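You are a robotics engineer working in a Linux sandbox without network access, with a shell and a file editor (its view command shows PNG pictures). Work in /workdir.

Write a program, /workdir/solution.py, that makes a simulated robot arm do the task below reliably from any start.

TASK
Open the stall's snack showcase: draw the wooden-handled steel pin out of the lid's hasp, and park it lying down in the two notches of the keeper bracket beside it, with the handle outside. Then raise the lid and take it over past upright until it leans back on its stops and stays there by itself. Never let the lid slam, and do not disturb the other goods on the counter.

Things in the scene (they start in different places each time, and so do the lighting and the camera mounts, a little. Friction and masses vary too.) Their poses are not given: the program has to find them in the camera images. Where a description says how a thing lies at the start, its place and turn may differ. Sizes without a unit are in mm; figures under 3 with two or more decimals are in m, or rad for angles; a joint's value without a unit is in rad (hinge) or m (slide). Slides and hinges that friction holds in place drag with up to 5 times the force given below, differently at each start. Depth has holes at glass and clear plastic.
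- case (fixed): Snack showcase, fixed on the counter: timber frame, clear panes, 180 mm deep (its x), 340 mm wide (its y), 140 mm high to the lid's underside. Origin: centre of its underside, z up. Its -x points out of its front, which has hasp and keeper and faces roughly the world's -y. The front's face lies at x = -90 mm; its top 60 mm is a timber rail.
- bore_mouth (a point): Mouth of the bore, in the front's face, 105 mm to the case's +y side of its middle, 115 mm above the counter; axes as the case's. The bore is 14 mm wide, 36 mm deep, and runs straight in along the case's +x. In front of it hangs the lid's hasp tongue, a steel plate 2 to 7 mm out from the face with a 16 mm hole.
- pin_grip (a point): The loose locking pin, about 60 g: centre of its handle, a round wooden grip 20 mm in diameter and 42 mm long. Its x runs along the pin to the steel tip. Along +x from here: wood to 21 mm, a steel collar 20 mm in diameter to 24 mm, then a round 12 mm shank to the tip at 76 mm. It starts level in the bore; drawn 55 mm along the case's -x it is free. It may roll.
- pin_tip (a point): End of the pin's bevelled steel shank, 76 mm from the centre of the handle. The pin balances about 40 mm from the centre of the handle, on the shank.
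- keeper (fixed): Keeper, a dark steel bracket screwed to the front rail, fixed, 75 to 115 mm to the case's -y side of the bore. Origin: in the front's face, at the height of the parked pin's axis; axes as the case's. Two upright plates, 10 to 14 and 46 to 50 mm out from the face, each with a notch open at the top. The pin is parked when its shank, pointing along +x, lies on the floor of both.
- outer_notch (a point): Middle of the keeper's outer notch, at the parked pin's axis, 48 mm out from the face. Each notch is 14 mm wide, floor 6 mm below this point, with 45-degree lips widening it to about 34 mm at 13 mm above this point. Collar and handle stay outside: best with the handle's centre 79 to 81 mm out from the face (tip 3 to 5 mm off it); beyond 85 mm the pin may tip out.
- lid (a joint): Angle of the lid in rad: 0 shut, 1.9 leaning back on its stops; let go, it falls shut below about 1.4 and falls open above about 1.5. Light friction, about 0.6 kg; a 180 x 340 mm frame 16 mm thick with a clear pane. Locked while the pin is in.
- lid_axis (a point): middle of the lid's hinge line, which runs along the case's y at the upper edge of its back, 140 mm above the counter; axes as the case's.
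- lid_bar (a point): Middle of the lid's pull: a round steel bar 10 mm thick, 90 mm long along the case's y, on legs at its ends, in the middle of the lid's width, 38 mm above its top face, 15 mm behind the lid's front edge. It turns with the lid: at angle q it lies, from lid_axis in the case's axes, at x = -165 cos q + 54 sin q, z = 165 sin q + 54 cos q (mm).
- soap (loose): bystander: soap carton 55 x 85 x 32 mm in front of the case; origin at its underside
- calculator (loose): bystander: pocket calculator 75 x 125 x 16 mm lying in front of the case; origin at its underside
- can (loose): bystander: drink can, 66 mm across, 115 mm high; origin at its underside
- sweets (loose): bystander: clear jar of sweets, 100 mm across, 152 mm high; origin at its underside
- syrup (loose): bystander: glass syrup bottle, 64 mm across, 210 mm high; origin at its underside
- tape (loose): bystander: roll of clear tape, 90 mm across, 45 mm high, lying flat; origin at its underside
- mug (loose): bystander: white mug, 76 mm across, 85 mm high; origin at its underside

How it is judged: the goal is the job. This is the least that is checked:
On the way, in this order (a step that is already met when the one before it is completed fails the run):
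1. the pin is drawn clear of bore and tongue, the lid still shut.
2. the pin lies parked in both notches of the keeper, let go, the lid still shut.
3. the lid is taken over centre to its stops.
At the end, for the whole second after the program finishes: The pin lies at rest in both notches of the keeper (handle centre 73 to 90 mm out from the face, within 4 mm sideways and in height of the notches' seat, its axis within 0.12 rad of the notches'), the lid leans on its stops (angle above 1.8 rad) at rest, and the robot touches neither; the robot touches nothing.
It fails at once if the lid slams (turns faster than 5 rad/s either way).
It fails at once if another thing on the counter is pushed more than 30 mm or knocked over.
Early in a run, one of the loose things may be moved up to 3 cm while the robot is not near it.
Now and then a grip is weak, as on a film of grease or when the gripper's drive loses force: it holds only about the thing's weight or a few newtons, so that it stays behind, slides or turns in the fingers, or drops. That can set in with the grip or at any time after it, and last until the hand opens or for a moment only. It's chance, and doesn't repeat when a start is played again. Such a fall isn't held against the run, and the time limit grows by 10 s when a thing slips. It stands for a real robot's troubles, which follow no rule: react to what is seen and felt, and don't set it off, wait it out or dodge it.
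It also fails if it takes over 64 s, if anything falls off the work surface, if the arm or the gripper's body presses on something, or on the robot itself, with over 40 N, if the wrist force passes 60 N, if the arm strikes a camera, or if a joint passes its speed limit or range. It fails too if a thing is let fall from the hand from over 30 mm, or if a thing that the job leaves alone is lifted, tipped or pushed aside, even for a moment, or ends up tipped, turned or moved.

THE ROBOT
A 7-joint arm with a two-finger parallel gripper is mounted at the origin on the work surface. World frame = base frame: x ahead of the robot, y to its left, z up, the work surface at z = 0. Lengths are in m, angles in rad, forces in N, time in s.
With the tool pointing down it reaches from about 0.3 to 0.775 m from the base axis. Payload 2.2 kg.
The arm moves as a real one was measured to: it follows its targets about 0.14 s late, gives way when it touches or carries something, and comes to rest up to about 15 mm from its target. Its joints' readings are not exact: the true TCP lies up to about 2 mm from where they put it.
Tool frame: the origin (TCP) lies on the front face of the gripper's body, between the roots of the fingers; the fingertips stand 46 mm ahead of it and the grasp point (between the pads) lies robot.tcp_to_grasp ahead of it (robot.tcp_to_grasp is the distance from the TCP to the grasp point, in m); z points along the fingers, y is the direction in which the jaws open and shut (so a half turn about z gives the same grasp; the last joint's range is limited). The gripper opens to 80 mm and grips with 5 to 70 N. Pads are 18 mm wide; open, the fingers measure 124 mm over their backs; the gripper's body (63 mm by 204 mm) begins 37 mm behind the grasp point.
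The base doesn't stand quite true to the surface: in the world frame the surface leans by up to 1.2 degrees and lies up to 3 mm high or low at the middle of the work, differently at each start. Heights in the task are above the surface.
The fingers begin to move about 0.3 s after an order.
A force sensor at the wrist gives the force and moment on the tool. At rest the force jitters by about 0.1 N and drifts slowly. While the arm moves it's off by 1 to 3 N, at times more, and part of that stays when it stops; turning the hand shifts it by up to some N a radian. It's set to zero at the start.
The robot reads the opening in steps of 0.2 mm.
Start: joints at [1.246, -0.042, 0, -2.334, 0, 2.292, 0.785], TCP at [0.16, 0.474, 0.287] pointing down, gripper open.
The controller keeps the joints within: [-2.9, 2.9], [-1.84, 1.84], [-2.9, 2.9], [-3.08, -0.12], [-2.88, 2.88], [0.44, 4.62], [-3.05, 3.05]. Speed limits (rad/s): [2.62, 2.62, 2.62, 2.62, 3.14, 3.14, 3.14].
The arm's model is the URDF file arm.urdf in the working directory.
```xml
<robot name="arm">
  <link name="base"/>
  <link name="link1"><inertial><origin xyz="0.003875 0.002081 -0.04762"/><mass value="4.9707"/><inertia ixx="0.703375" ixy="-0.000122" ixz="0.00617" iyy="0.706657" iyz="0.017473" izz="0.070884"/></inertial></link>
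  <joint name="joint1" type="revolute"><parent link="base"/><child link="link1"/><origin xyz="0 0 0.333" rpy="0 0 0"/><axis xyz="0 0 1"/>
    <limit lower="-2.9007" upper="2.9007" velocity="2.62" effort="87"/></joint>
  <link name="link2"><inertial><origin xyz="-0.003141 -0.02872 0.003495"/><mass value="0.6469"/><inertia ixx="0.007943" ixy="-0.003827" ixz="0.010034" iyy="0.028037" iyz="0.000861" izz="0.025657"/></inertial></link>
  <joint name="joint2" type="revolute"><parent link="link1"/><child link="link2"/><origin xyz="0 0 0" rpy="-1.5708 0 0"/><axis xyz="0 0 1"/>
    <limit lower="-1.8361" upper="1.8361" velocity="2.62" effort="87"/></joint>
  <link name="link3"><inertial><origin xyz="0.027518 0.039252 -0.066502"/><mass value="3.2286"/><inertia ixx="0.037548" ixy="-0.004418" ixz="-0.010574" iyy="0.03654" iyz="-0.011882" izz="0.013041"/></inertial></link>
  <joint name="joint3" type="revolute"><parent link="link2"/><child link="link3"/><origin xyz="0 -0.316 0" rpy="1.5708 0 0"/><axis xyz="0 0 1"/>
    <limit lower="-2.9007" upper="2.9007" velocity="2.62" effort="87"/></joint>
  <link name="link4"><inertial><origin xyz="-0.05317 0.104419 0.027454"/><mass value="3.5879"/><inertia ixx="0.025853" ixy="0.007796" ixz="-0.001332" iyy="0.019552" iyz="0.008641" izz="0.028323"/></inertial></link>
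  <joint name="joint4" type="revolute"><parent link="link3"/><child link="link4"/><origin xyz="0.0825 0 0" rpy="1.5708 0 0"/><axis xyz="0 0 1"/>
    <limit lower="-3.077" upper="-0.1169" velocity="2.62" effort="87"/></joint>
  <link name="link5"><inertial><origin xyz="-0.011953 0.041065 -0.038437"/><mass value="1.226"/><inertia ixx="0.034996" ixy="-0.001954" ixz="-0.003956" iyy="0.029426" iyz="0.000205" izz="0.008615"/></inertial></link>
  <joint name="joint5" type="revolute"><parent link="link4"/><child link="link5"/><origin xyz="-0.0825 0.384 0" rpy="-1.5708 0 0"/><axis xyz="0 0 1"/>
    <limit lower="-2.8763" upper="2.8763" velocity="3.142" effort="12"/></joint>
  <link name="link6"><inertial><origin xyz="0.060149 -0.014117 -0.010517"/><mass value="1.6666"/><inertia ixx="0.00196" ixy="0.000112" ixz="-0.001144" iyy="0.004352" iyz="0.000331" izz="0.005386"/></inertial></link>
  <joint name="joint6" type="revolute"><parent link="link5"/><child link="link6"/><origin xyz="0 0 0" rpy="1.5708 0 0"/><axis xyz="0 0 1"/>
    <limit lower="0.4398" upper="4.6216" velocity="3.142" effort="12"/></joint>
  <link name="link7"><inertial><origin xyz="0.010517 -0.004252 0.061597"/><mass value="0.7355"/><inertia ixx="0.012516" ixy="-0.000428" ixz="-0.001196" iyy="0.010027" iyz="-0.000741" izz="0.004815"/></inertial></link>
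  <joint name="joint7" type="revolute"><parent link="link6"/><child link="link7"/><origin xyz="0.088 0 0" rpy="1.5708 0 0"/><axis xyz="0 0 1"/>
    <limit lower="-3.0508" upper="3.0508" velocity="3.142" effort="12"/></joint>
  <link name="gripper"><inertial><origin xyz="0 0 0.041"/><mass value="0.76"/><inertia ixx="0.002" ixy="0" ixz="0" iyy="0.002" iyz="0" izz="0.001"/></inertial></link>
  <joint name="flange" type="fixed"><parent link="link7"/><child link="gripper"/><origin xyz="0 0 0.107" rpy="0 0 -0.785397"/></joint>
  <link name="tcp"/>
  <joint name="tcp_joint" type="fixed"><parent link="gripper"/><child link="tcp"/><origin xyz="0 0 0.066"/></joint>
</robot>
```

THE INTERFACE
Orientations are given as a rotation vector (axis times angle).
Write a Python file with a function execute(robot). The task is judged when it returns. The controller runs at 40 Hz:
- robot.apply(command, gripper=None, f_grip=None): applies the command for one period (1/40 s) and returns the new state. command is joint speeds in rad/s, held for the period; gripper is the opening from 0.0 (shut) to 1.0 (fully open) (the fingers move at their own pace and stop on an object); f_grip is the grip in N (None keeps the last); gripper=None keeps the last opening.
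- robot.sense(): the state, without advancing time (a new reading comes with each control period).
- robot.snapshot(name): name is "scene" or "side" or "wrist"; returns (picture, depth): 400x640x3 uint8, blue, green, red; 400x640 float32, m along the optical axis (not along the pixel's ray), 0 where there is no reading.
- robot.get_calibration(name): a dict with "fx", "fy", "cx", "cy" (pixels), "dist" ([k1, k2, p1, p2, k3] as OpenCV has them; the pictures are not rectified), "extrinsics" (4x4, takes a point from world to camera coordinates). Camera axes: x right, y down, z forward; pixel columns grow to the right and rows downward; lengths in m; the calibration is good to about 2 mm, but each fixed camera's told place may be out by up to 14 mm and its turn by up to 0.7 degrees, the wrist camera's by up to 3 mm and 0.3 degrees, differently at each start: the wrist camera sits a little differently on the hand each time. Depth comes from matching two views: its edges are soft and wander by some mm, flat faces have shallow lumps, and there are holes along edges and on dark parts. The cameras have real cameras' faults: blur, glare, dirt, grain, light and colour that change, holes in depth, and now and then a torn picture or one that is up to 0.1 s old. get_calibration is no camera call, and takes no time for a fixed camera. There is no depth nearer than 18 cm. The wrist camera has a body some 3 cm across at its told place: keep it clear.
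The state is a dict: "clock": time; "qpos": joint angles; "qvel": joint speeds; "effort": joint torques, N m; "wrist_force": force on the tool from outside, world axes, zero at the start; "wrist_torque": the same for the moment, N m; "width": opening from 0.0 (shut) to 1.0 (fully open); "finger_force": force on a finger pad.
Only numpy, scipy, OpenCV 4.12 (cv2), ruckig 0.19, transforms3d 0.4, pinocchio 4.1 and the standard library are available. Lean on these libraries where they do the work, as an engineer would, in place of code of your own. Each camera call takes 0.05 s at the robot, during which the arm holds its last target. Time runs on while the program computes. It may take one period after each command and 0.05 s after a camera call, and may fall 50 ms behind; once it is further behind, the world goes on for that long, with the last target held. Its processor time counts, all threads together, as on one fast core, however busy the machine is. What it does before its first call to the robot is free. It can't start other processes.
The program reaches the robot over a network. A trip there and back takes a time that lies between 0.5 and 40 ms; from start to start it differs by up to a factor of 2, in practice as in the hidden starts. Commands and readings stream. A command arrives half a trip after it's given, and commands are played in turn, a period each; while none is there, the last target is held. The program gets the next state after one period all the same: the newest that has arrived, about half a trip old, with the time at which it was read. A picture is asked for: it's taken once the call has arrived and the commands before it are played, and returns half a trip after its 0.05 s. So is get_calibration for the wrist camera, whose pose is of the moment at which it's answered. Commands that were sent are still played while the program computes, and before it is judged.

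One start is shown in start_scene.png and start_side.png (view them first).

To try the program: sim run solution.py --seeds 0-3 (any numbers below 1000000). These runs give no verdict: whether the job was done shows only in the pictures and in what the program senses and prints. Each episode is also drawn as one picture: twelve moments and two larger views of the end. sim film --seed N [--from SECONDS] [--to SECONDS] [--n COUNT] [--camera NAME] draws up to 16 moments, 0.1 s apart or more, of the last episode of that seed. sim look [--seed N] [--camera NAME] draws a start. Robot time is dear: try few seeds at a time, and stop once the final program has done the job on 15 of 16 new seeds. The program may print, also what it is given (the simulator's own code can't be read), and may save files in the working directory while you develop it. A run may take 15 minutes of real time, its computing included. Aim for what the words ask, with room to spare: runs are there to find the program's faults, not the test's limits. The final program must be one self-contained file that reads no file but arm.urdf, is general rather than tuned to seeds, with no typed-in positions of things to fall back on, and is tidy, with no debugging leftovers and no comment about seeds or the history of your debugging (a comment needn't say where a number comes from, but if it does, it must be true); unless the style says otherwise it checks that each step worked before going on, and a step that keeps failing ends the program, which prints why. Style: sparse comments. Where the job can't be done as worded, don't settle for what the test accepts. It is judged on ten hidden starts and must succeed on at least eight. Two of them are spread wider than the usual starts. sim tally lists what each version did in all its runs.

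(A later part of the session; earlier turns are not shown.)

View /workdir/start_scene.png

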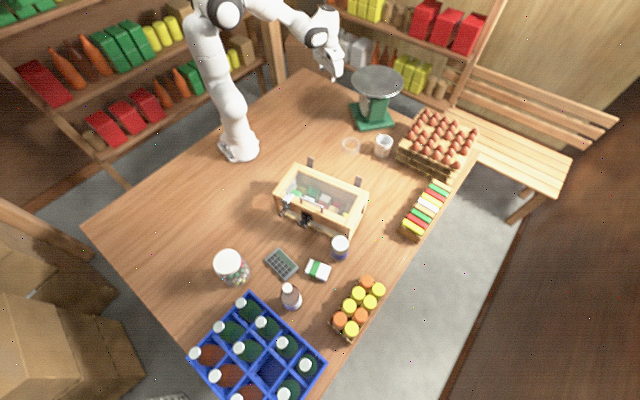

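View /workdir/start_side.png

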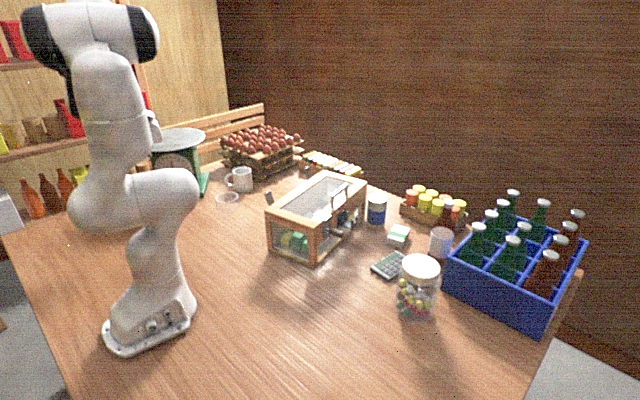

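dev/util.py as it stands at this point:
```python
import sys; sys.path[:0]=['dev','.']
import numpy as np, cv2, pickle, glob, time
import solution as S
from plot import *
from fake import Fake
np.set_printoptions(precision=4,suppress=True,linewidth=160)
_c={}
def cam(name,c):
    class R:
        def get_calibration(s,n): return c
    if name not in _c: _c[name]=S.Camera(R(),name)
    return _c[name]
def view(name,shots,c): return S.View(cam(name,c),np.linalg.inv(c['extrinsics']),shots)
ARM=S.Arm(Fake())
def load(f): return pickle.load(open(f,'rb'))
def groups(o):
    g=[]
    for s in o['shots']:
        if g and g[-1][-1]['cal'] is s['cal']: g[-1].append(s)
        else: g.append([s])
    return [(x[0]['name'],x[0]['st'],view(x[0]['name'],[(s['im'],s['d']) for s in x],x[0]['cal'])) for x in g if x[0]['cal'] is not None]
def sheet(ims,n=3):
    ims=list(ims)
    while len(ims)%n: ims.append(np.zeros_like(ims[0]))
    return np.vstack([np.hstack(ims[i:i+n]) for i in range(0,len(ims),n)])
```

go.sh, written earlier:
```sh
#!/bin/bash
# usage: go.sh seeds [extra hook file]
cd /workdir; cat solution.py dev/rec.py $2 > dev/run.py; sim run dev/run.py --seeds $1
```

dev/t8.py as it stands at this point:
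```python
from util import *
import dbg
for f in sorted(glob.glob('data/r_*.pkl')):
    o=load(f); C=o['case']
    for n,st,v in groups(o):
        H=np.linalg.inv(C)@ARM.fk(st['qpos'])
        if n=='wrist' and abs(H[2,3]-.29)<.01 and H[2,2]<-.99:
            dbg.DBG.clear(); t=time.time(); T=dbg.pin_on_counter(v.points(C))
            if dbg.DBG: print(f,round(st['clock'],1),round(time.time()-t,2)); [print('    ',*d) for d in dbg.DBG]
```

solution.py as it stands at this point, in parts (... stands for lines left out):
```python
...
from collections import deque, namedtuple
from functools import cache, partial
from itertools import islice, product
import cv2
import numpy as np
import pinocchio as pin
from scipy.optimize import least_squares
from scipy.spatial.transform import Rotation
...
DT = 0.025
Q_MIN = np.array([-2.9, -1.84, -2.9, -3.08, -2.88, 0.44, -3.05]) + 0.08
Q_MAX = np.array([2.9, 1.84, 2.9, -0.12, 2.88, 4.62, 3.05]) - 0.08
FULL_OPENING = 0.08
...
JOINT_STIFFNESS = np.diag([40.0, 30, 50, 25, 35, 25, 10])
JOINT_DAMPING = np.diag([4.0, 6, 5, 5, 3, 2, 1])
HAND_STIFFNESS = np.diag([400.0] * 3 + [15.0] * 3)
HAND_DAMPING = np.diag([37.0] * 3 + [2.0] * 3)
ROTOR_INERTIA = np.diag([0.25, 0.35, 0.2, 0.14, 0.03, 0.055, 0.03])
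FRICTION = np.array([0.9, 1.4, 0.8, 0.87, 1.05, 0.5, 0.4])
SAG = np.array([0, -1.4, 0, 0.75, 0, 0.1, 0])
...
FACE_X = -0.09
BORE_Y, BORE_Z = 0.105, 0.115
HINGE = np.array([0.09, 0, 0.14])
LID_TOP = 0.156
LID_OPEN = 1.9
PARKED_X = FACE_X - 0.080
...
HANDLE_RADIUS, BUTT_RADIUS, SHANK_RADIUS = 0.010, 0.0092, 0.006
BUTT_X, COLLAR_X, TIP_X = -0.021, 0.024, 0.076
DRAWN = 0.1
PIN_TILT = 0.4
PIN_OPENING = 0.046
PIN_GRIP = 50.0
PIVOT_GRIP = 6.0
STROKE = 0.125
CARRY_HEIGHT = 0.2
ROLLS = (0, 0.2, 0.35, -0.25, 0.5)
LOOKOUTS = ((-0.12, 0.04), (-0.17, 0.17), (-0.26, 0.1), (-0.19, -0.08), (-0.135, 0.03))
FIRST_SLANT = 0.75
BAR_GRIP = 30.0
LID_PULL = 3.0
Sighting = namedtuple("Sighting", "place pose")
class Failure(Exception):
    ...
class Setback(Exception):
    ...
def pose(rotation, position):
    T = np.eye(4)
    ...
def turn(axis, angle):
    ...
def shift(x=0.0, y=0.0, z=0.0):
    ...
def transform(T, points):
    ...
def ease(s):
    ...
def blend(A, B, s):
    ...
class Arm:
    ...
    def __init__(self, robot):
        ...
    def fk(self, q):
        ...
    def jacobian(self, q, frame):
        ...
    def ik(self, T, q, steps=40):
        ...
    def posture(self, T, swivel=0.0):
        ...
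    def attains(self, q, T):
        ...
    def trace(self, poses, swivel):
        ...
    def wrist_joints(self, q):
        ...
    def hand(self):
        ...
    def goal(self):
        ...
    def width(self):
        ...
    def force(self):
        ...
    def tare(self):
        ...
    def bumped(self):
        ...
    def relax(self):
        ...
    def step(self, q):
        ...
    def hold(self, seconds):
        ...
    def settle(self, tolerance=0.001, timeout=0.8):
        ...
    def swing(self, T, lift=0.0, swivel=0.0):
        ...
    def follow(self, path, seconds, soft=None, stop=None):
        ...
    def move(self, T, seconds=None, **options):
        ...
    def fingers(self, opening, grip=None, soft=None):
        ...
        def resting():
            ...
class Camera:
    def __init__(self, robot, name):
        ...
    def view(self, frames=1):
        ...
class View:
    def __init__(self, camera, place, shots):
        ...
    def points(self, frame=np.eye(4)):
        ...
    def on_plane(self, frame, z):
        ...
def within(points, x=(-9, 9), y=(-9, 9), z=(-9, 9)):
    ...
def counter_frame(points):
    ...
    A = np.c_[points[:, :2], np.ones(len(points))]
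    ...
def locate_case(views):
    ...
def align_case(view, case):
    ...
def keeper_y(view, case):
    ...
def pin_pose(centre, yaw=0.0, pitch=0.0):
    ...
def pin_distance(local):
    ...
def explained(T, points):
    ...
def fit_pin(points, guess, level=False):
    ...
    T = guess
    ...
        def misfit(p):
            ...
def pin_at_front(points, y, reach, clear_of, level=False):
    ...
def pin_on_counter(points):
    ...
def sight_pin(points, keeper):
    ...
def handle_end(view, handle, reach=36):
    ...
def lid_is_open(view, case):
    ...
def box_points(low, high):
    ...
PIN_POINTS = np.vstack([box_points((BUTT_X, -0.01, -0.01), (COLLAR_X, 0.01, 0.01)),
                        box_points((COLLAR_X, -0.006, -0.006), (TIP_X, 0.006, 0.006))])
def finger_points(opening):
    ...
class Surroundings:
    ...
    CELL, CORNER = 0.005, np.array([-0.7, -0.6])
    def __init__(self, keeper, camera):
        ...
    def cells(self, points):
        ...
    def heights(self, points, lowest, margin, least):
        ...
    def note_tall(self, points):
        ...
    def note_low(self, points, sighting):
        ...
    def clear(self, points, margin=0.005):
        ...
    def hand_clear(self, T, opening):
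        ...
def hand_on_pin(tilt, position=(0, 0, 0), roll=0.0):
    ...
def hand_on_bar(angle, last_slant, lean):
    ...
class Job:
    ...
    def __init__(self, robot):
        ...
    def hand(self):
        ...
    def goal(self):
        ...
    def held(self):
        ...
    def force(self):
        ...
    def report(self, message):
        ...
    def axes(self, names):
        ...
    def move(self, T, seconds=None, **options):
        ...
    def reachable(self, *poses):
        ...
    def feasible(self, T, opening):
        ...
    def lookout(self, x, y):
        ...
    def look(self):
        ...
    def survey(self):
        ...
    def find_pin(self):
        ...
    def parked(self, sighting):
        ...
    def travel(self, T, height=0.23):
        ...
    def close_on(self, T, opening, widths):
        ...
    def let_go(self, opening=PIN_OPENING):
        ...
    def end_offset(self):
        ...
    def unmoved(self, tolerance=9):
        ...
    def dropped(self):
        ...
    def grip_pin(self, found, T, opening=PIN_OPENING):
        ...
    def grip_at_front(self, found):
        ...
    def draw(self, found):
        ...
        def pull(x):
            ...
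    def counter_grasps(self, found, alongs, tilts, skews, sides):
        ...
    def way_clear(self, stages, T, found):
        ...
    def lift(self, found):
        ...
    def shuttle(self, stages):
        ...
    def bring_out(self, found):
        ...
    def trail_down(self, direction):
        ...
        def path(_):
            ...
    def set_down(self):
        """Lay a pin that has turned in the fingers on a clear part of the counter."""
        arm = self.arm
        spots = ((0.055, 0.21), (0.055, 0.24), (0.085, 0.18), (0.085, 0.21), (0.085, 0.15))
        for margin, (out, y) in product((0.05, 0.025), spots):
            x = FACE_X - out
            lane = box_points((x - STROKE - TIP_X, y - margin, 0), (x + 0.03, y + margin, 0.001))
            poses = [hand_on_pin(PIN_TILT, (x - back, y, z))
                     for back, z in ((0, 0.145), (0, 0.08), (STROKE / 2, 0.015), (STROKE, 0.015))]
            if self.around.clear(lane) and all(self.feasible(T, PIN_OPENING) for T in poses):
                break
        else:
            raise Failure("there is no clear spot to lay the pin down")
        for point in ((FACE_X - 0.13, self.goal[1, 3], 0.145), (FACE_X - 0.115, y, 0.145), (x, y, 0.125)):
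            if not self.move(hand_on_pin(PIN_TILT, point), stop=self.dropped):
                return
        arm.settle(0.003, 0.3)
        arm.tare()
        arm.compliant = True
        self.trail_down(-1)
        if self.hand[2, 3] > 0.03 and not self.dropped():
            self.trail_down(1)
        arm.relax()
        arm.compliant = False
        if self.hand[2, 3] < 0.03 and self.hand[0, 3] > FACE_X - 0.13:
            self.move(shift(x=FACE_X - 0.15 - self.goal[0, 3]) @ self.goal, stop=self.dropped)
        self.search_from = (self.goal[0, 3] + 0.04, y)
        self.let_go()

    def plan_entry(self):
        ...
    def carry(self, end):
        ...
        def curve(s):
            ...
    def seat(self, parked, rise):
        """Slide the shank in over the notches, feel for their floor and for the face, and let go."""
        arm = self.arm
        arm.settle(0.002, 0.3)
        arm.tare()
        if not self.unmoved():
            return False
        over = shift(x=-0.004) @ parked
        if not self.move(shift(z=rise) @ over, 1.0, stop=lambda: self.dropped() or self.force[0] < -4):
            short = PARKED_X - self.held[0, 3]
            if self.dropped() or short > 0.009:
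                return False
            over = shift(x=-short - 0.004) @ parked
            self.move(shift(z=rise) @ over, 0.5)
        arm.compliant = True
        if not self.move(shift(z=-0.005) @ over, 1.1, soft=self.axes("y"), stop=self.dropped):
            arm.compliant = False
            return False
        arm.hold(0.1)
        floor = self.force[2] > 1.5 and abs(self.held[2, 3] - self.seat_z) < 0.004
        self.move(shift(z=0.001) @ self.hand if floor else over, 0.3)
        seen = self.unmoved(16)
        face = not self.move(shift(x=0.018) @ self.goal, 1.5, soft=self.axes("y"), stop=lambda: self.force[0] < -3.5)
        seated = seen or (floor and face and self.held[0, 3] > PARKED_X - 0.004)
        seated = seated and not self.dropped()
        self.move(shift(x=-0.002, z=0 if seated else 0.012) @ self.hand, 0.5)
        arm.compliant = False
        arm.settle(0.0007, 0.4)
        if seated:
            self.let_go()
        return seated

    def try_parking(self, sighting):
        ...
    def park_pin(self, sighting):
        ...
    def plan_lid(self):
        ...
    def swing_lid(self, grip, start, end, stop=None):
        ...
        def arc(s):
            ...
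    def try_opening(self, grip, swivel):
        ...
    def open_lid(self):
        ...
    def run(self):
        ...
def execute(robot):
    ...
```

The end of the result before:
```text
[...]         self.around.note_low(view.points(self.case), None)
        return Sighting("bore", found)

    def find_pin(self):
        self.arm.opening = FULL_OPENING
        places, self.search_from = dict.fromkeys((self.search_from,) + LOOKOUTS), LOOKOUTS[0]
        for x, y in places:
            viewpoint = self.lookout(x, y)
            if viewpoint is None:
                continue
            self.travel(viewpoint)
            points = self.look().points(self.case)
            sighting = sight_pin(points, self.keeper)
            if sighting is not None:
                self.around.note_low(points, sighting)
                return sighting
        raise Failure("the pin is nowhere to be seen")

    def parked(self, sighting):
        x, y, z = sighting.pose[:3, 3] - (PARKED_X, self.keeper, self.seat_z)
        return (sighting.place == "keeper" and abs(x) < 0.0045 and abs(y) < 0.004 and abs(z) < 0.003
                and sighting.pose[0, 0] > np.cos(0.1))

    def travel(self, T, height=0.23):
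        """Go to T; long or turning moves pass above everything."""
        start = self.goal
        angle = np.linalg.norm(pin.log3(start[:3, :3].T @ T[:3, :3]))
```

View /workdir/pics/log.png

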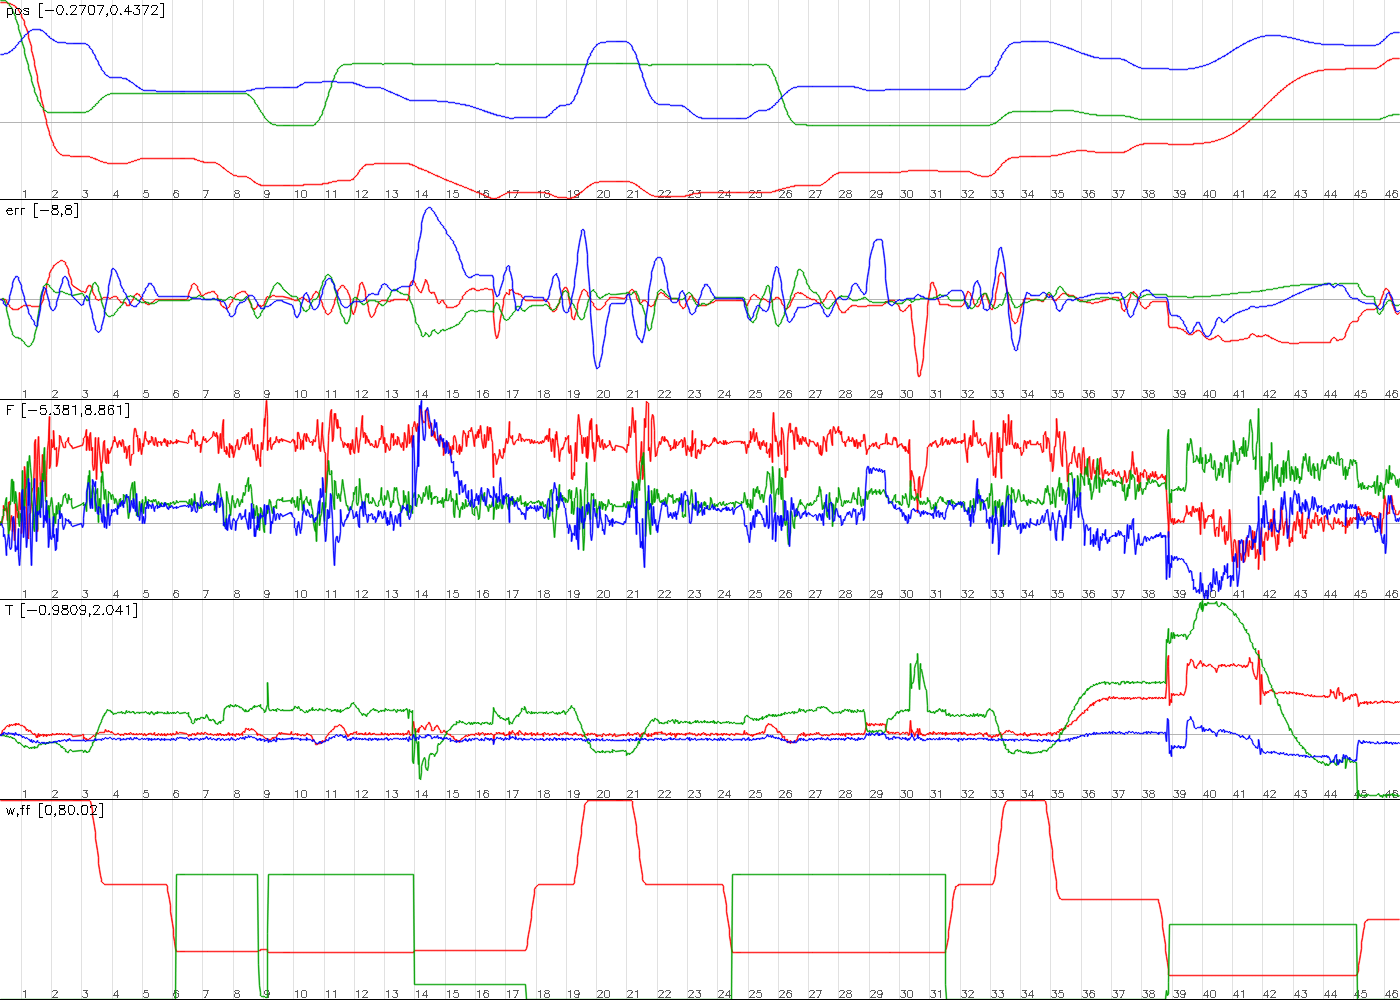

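```bash
cd /workdir; cat > dev/t12.py <<'E'
from util import *
E=[];K=[]
for f in sorted(glob.glob('data/r_*.pkl')):
    o=load(f); g=groups(o); C=o['case']; P=g[2][2].points(C)
    T=S.pin_at_front(P,.105,.035,.012,True); h=S.within(P,(-.23,-.102),(.07,.14),(.095,.17)); E.append((round(S.explained(T,h),2),len(h)))
print(min(E),min(e[1] for e in E),len(E))
E
python3 dev/t12.py; awk 'length>120' solution.py; grep -n "print" solution.py; python3 - <<'E'
import ast,re
src=open('/workdir/solution.py').read(); t=ast.parse(src)
names=[n.name for n in ast.walk(t) if isinstance(n,(ast.FunctionDef,ast.ClassDef))]+re.findall(r'^([A-Z_]+)',src,re.M)
print('unused:',[n for n in names if len(re.findall(r'\b'+n+r'\b',src))<2 and len(n)>1], len(src.splitlines()))
E
sim run solution.py --seeds 100-107
```

```text
(np.float64(0.94), 1590) 1390 26
650:        print(f"{self.arm.state['clock']:.1f} s: {message}")
1100:        print(f"Stopped: {reason}")
unused: ['execute'] 1100
seed 100: ran (30.47 s, 0.23 s of it while the program computed)
  peaks (forces smoothed over 0.04 s; joint_speed as a share of its limit): {'wrist_N': 13.02, 'joint_speed': 0.59}
  printed:
    16.7 s: the pin is parked, its handle 79.1 mm out and -0.1 mm aside
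    29.1 s: the lid leans on its stops
seed 101: ran (50.94 s, 0.47 s of it while the program computed)
  peaks (forces smoothed over 0.04 s; joint_speed as a share of its limit): {'wrist_N': 5.84, 'joint_speed': 0.57}
  printed:
    22.2 s: the pin moved in the fingers
    23.9 s: the pin is not parked yet, it is at the counter
    37.4 s: the pin is parked, its handle 79.3 mm out and 0.9 mm aside
    49.6 s: the lid leans on its stops
seed 102: ran (30.57 s, 0.42 s of it while the program computed)
  peaks (forces smoothed over 0.04 s; joint_speed as a share of its limit): {'wrist_N': 10.99, 'joint_speed': 0.57}
  printed:
    17.1 s: the pin is parked, its handle 79.5 mm out and 0.6 mm aside
    29.2 s: the lid leans on its stops
seed 103: ran (31.28 s, 0.41 s of it while the program computed)
  peaks (forces smoothed over 0.04 s; joint_speed as a share of its limit): {'wrist_N': 6.46, 'joint_speed': 0.55}
  printed:
    17.8 s: the pin is parked, its handle 78.9 mm out and 1.8 mm aside
    29.9 s: the lid leans on its stops
seed 104: ran (30.72 s, 0.42 s of it while the program computed)
  peaks (forces smoothed over 0.04 s; joint_speed as a share of its limit): {'wrist_N': 10.68, 'joint_speed': 0.58}
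  printed:
    17.1 s: the pin is parked, its handle 79.5 mm out and -0.0 mm aside
    29.4 s: the lid leans on its stops
seed 105: ran (30.67 s, 0.45 s of it while the program computed)
  peaks (forces smoothed over 0.04 s; joint_speed as a share of its limit): {'wrist_N': 7.82, 'joint_speed': 0.57}
  printed:
    17.1 s: the pin is parked, its handle 78.0 mm out and 2.5 mm aside
    29.3 s: the lid leans on its stops
seed 106: ran (30.6 s, 0.43 s of it while the program computed)
  peaks (forces smoothed over 0.04 s; joint_speed as a share of its limit): {'wrist_N': 9.29, 'joint_speed': 0.57}
  printed:
    17.1 s: the pin is parked, its handle 79.4 mm out and 0.9 mm aside
    29.2 s: the lid leans on its stops
seed 107: ran (30.4 s, 0.42 s of it while the program computed)
  peaks (forces smoothed over 0.04 s; joint_speed as a share of its limit): {'wrist_N': 8.91, 'joint_speed': 0.57}
  printed:
    16.8 s: the pin is parked, its handle 79.3 mm out and 0.8 mm aside
    29.1 s: the lid leans on its stops
seed 100 drawn, picture: /workdir/pics/film_45_100.png
seed 101 drawn, picture: /workdir/pics/film_45_101.png
seed 102 drawn, picture: /workdir/pics/film_45_102.png
seed 103 drawn, picture: /workdir/pics/film_45_103.png
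seed 104 drawn, picture: /workdir/pics/film_45_104.png
seed 105 drawn, picture: /workdir/pics/film_45_105.png
seed 106 drawn, picture: /workdir/pics/film_45_106.png
seed 107 drawn, picture: /workdir/pics/film_45_107.png
8 run
```

```bash
cd /workdir; sim film --seed 101 --from 9 --to 21 --n 16 --camera wrist; cat > dev/ends.py <<'E'
import cv2,sys,numpy as np
ims=[]
for f in sys.argv[1:]:
    im=cv2.imread(f)[675:,600:][60:360,150:550]; im=cv2.resize(im,None,fx=1.2,fy=1.2,interpolation=cv2.INTER_CUBIC); cv2.putText(im,f[-7:-4],(5,22),0,.7,(0,255,255),2); ims.append(im)
cv2.imwrite('pics/ends.png',np.vstack([np.hstack(ims[i:i+4]) for i in range(0,len(ims),4)]))
E
python3 dev/ends.py pics/film_45_10?.png
```

View /workdir/pics/ends.png

View /workdir/pics/part_9_101.png

```text
picture: /workdir/pics/part_9_101.png
```

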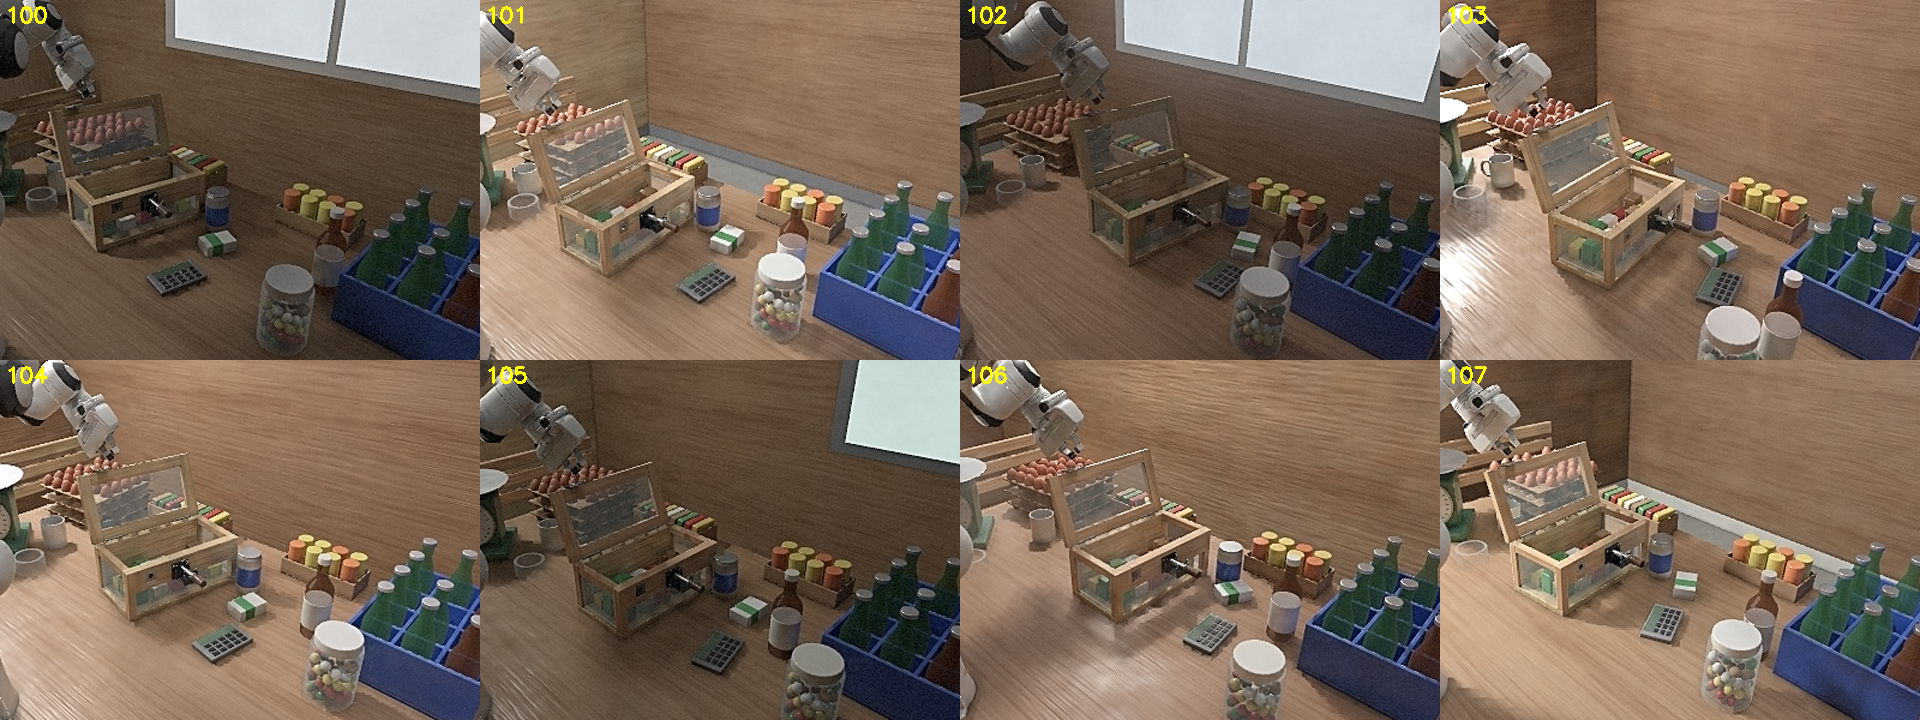

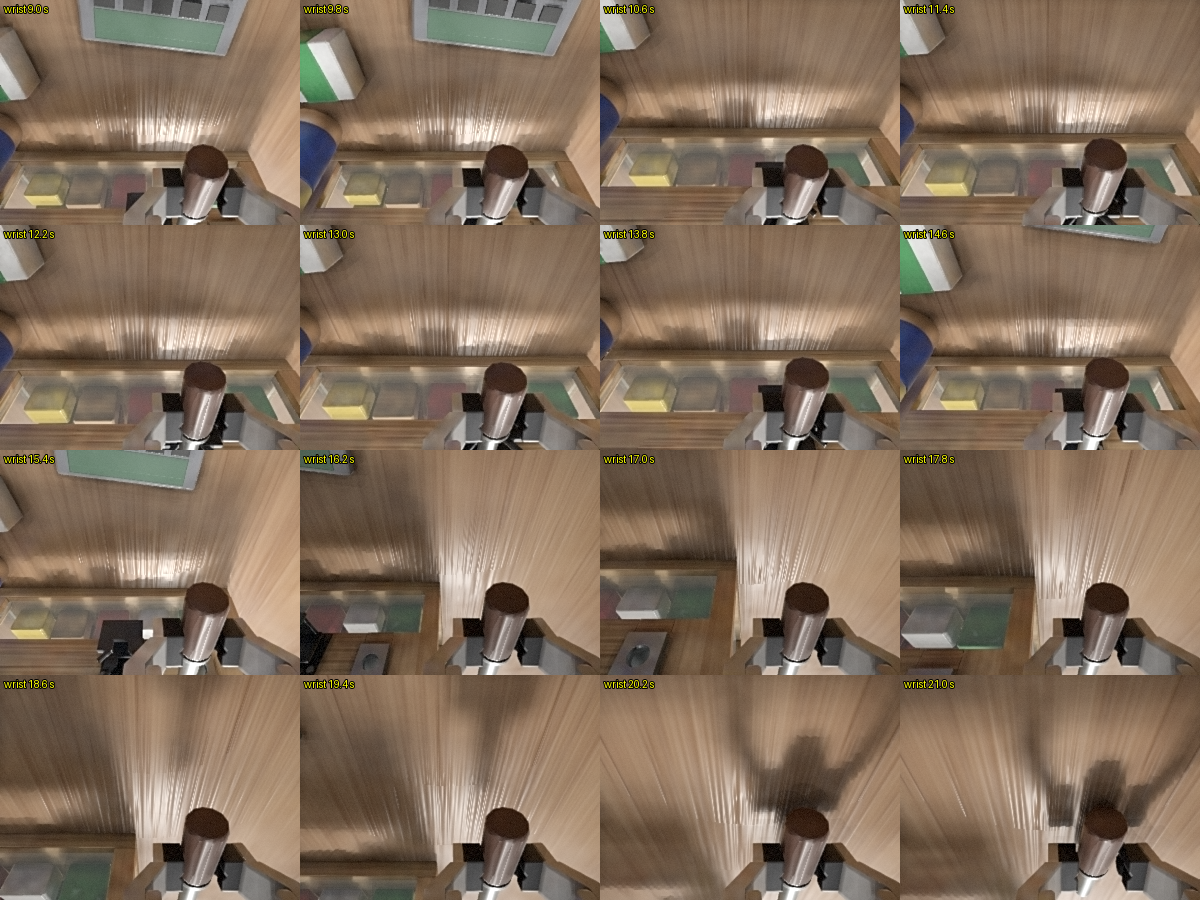

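```bash
cd /workdir; python3 - <<'E'
s=open('solution.py').read()
def rep(a,b):
    global s
    assert s.count(a)==1,(s.count(a),a)
    s=s.replace(a,b)
rep('''        arm.compliant = True
        if not self.move(shift(z=-0.005)''','''        # From here a pin that is still in place can only slip into the notches.
        seen = self.unmoved()
        arm.compliant = True
        if not self.move(shift(z=-0.005)''')
rep("        seen = self.unmoved(16)\n","        seen = seen or self.unmoved(16)\n")
open('solution.py','w').write(s)
E
cat > dev/hook1.py <<'E'
_H=dict(on=False,done=False)
def _hook(s,g,f):
    if _JOB and _JOB[0].grasp is not None and not _H['done']:
        if g==0 and (_H['on'] or _JOB[0].arm.compliant):
            if not _H['on']: print('INJECT',_JOB[0].arm.state['clock'])
            _H['on']=True; return 19.8/80,f
        if _H['on']: _H['done']=True
    return g,f
Job.open_lid=lambda j:None
E
dev/go.sh 101 dev/hook1.py
```

```text
seed 101: ran (19.07 s, 0.45 s of it while the program computed)
  peaks (forces smoothed over 0.04 s; joint_speed as a share of its limit): {'wrist_N': 1.75, 'joint_speed': 0.47}
  printed:
    INJECT 10.8
    17.6 s: the pin is parked, its handle 79.3 mm out and 0.1 mm aside
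    data/r_221728401.pkl t=17.8
seed 101 drawn, picture: /workdir/pics/film_46_101.png
1 run
```

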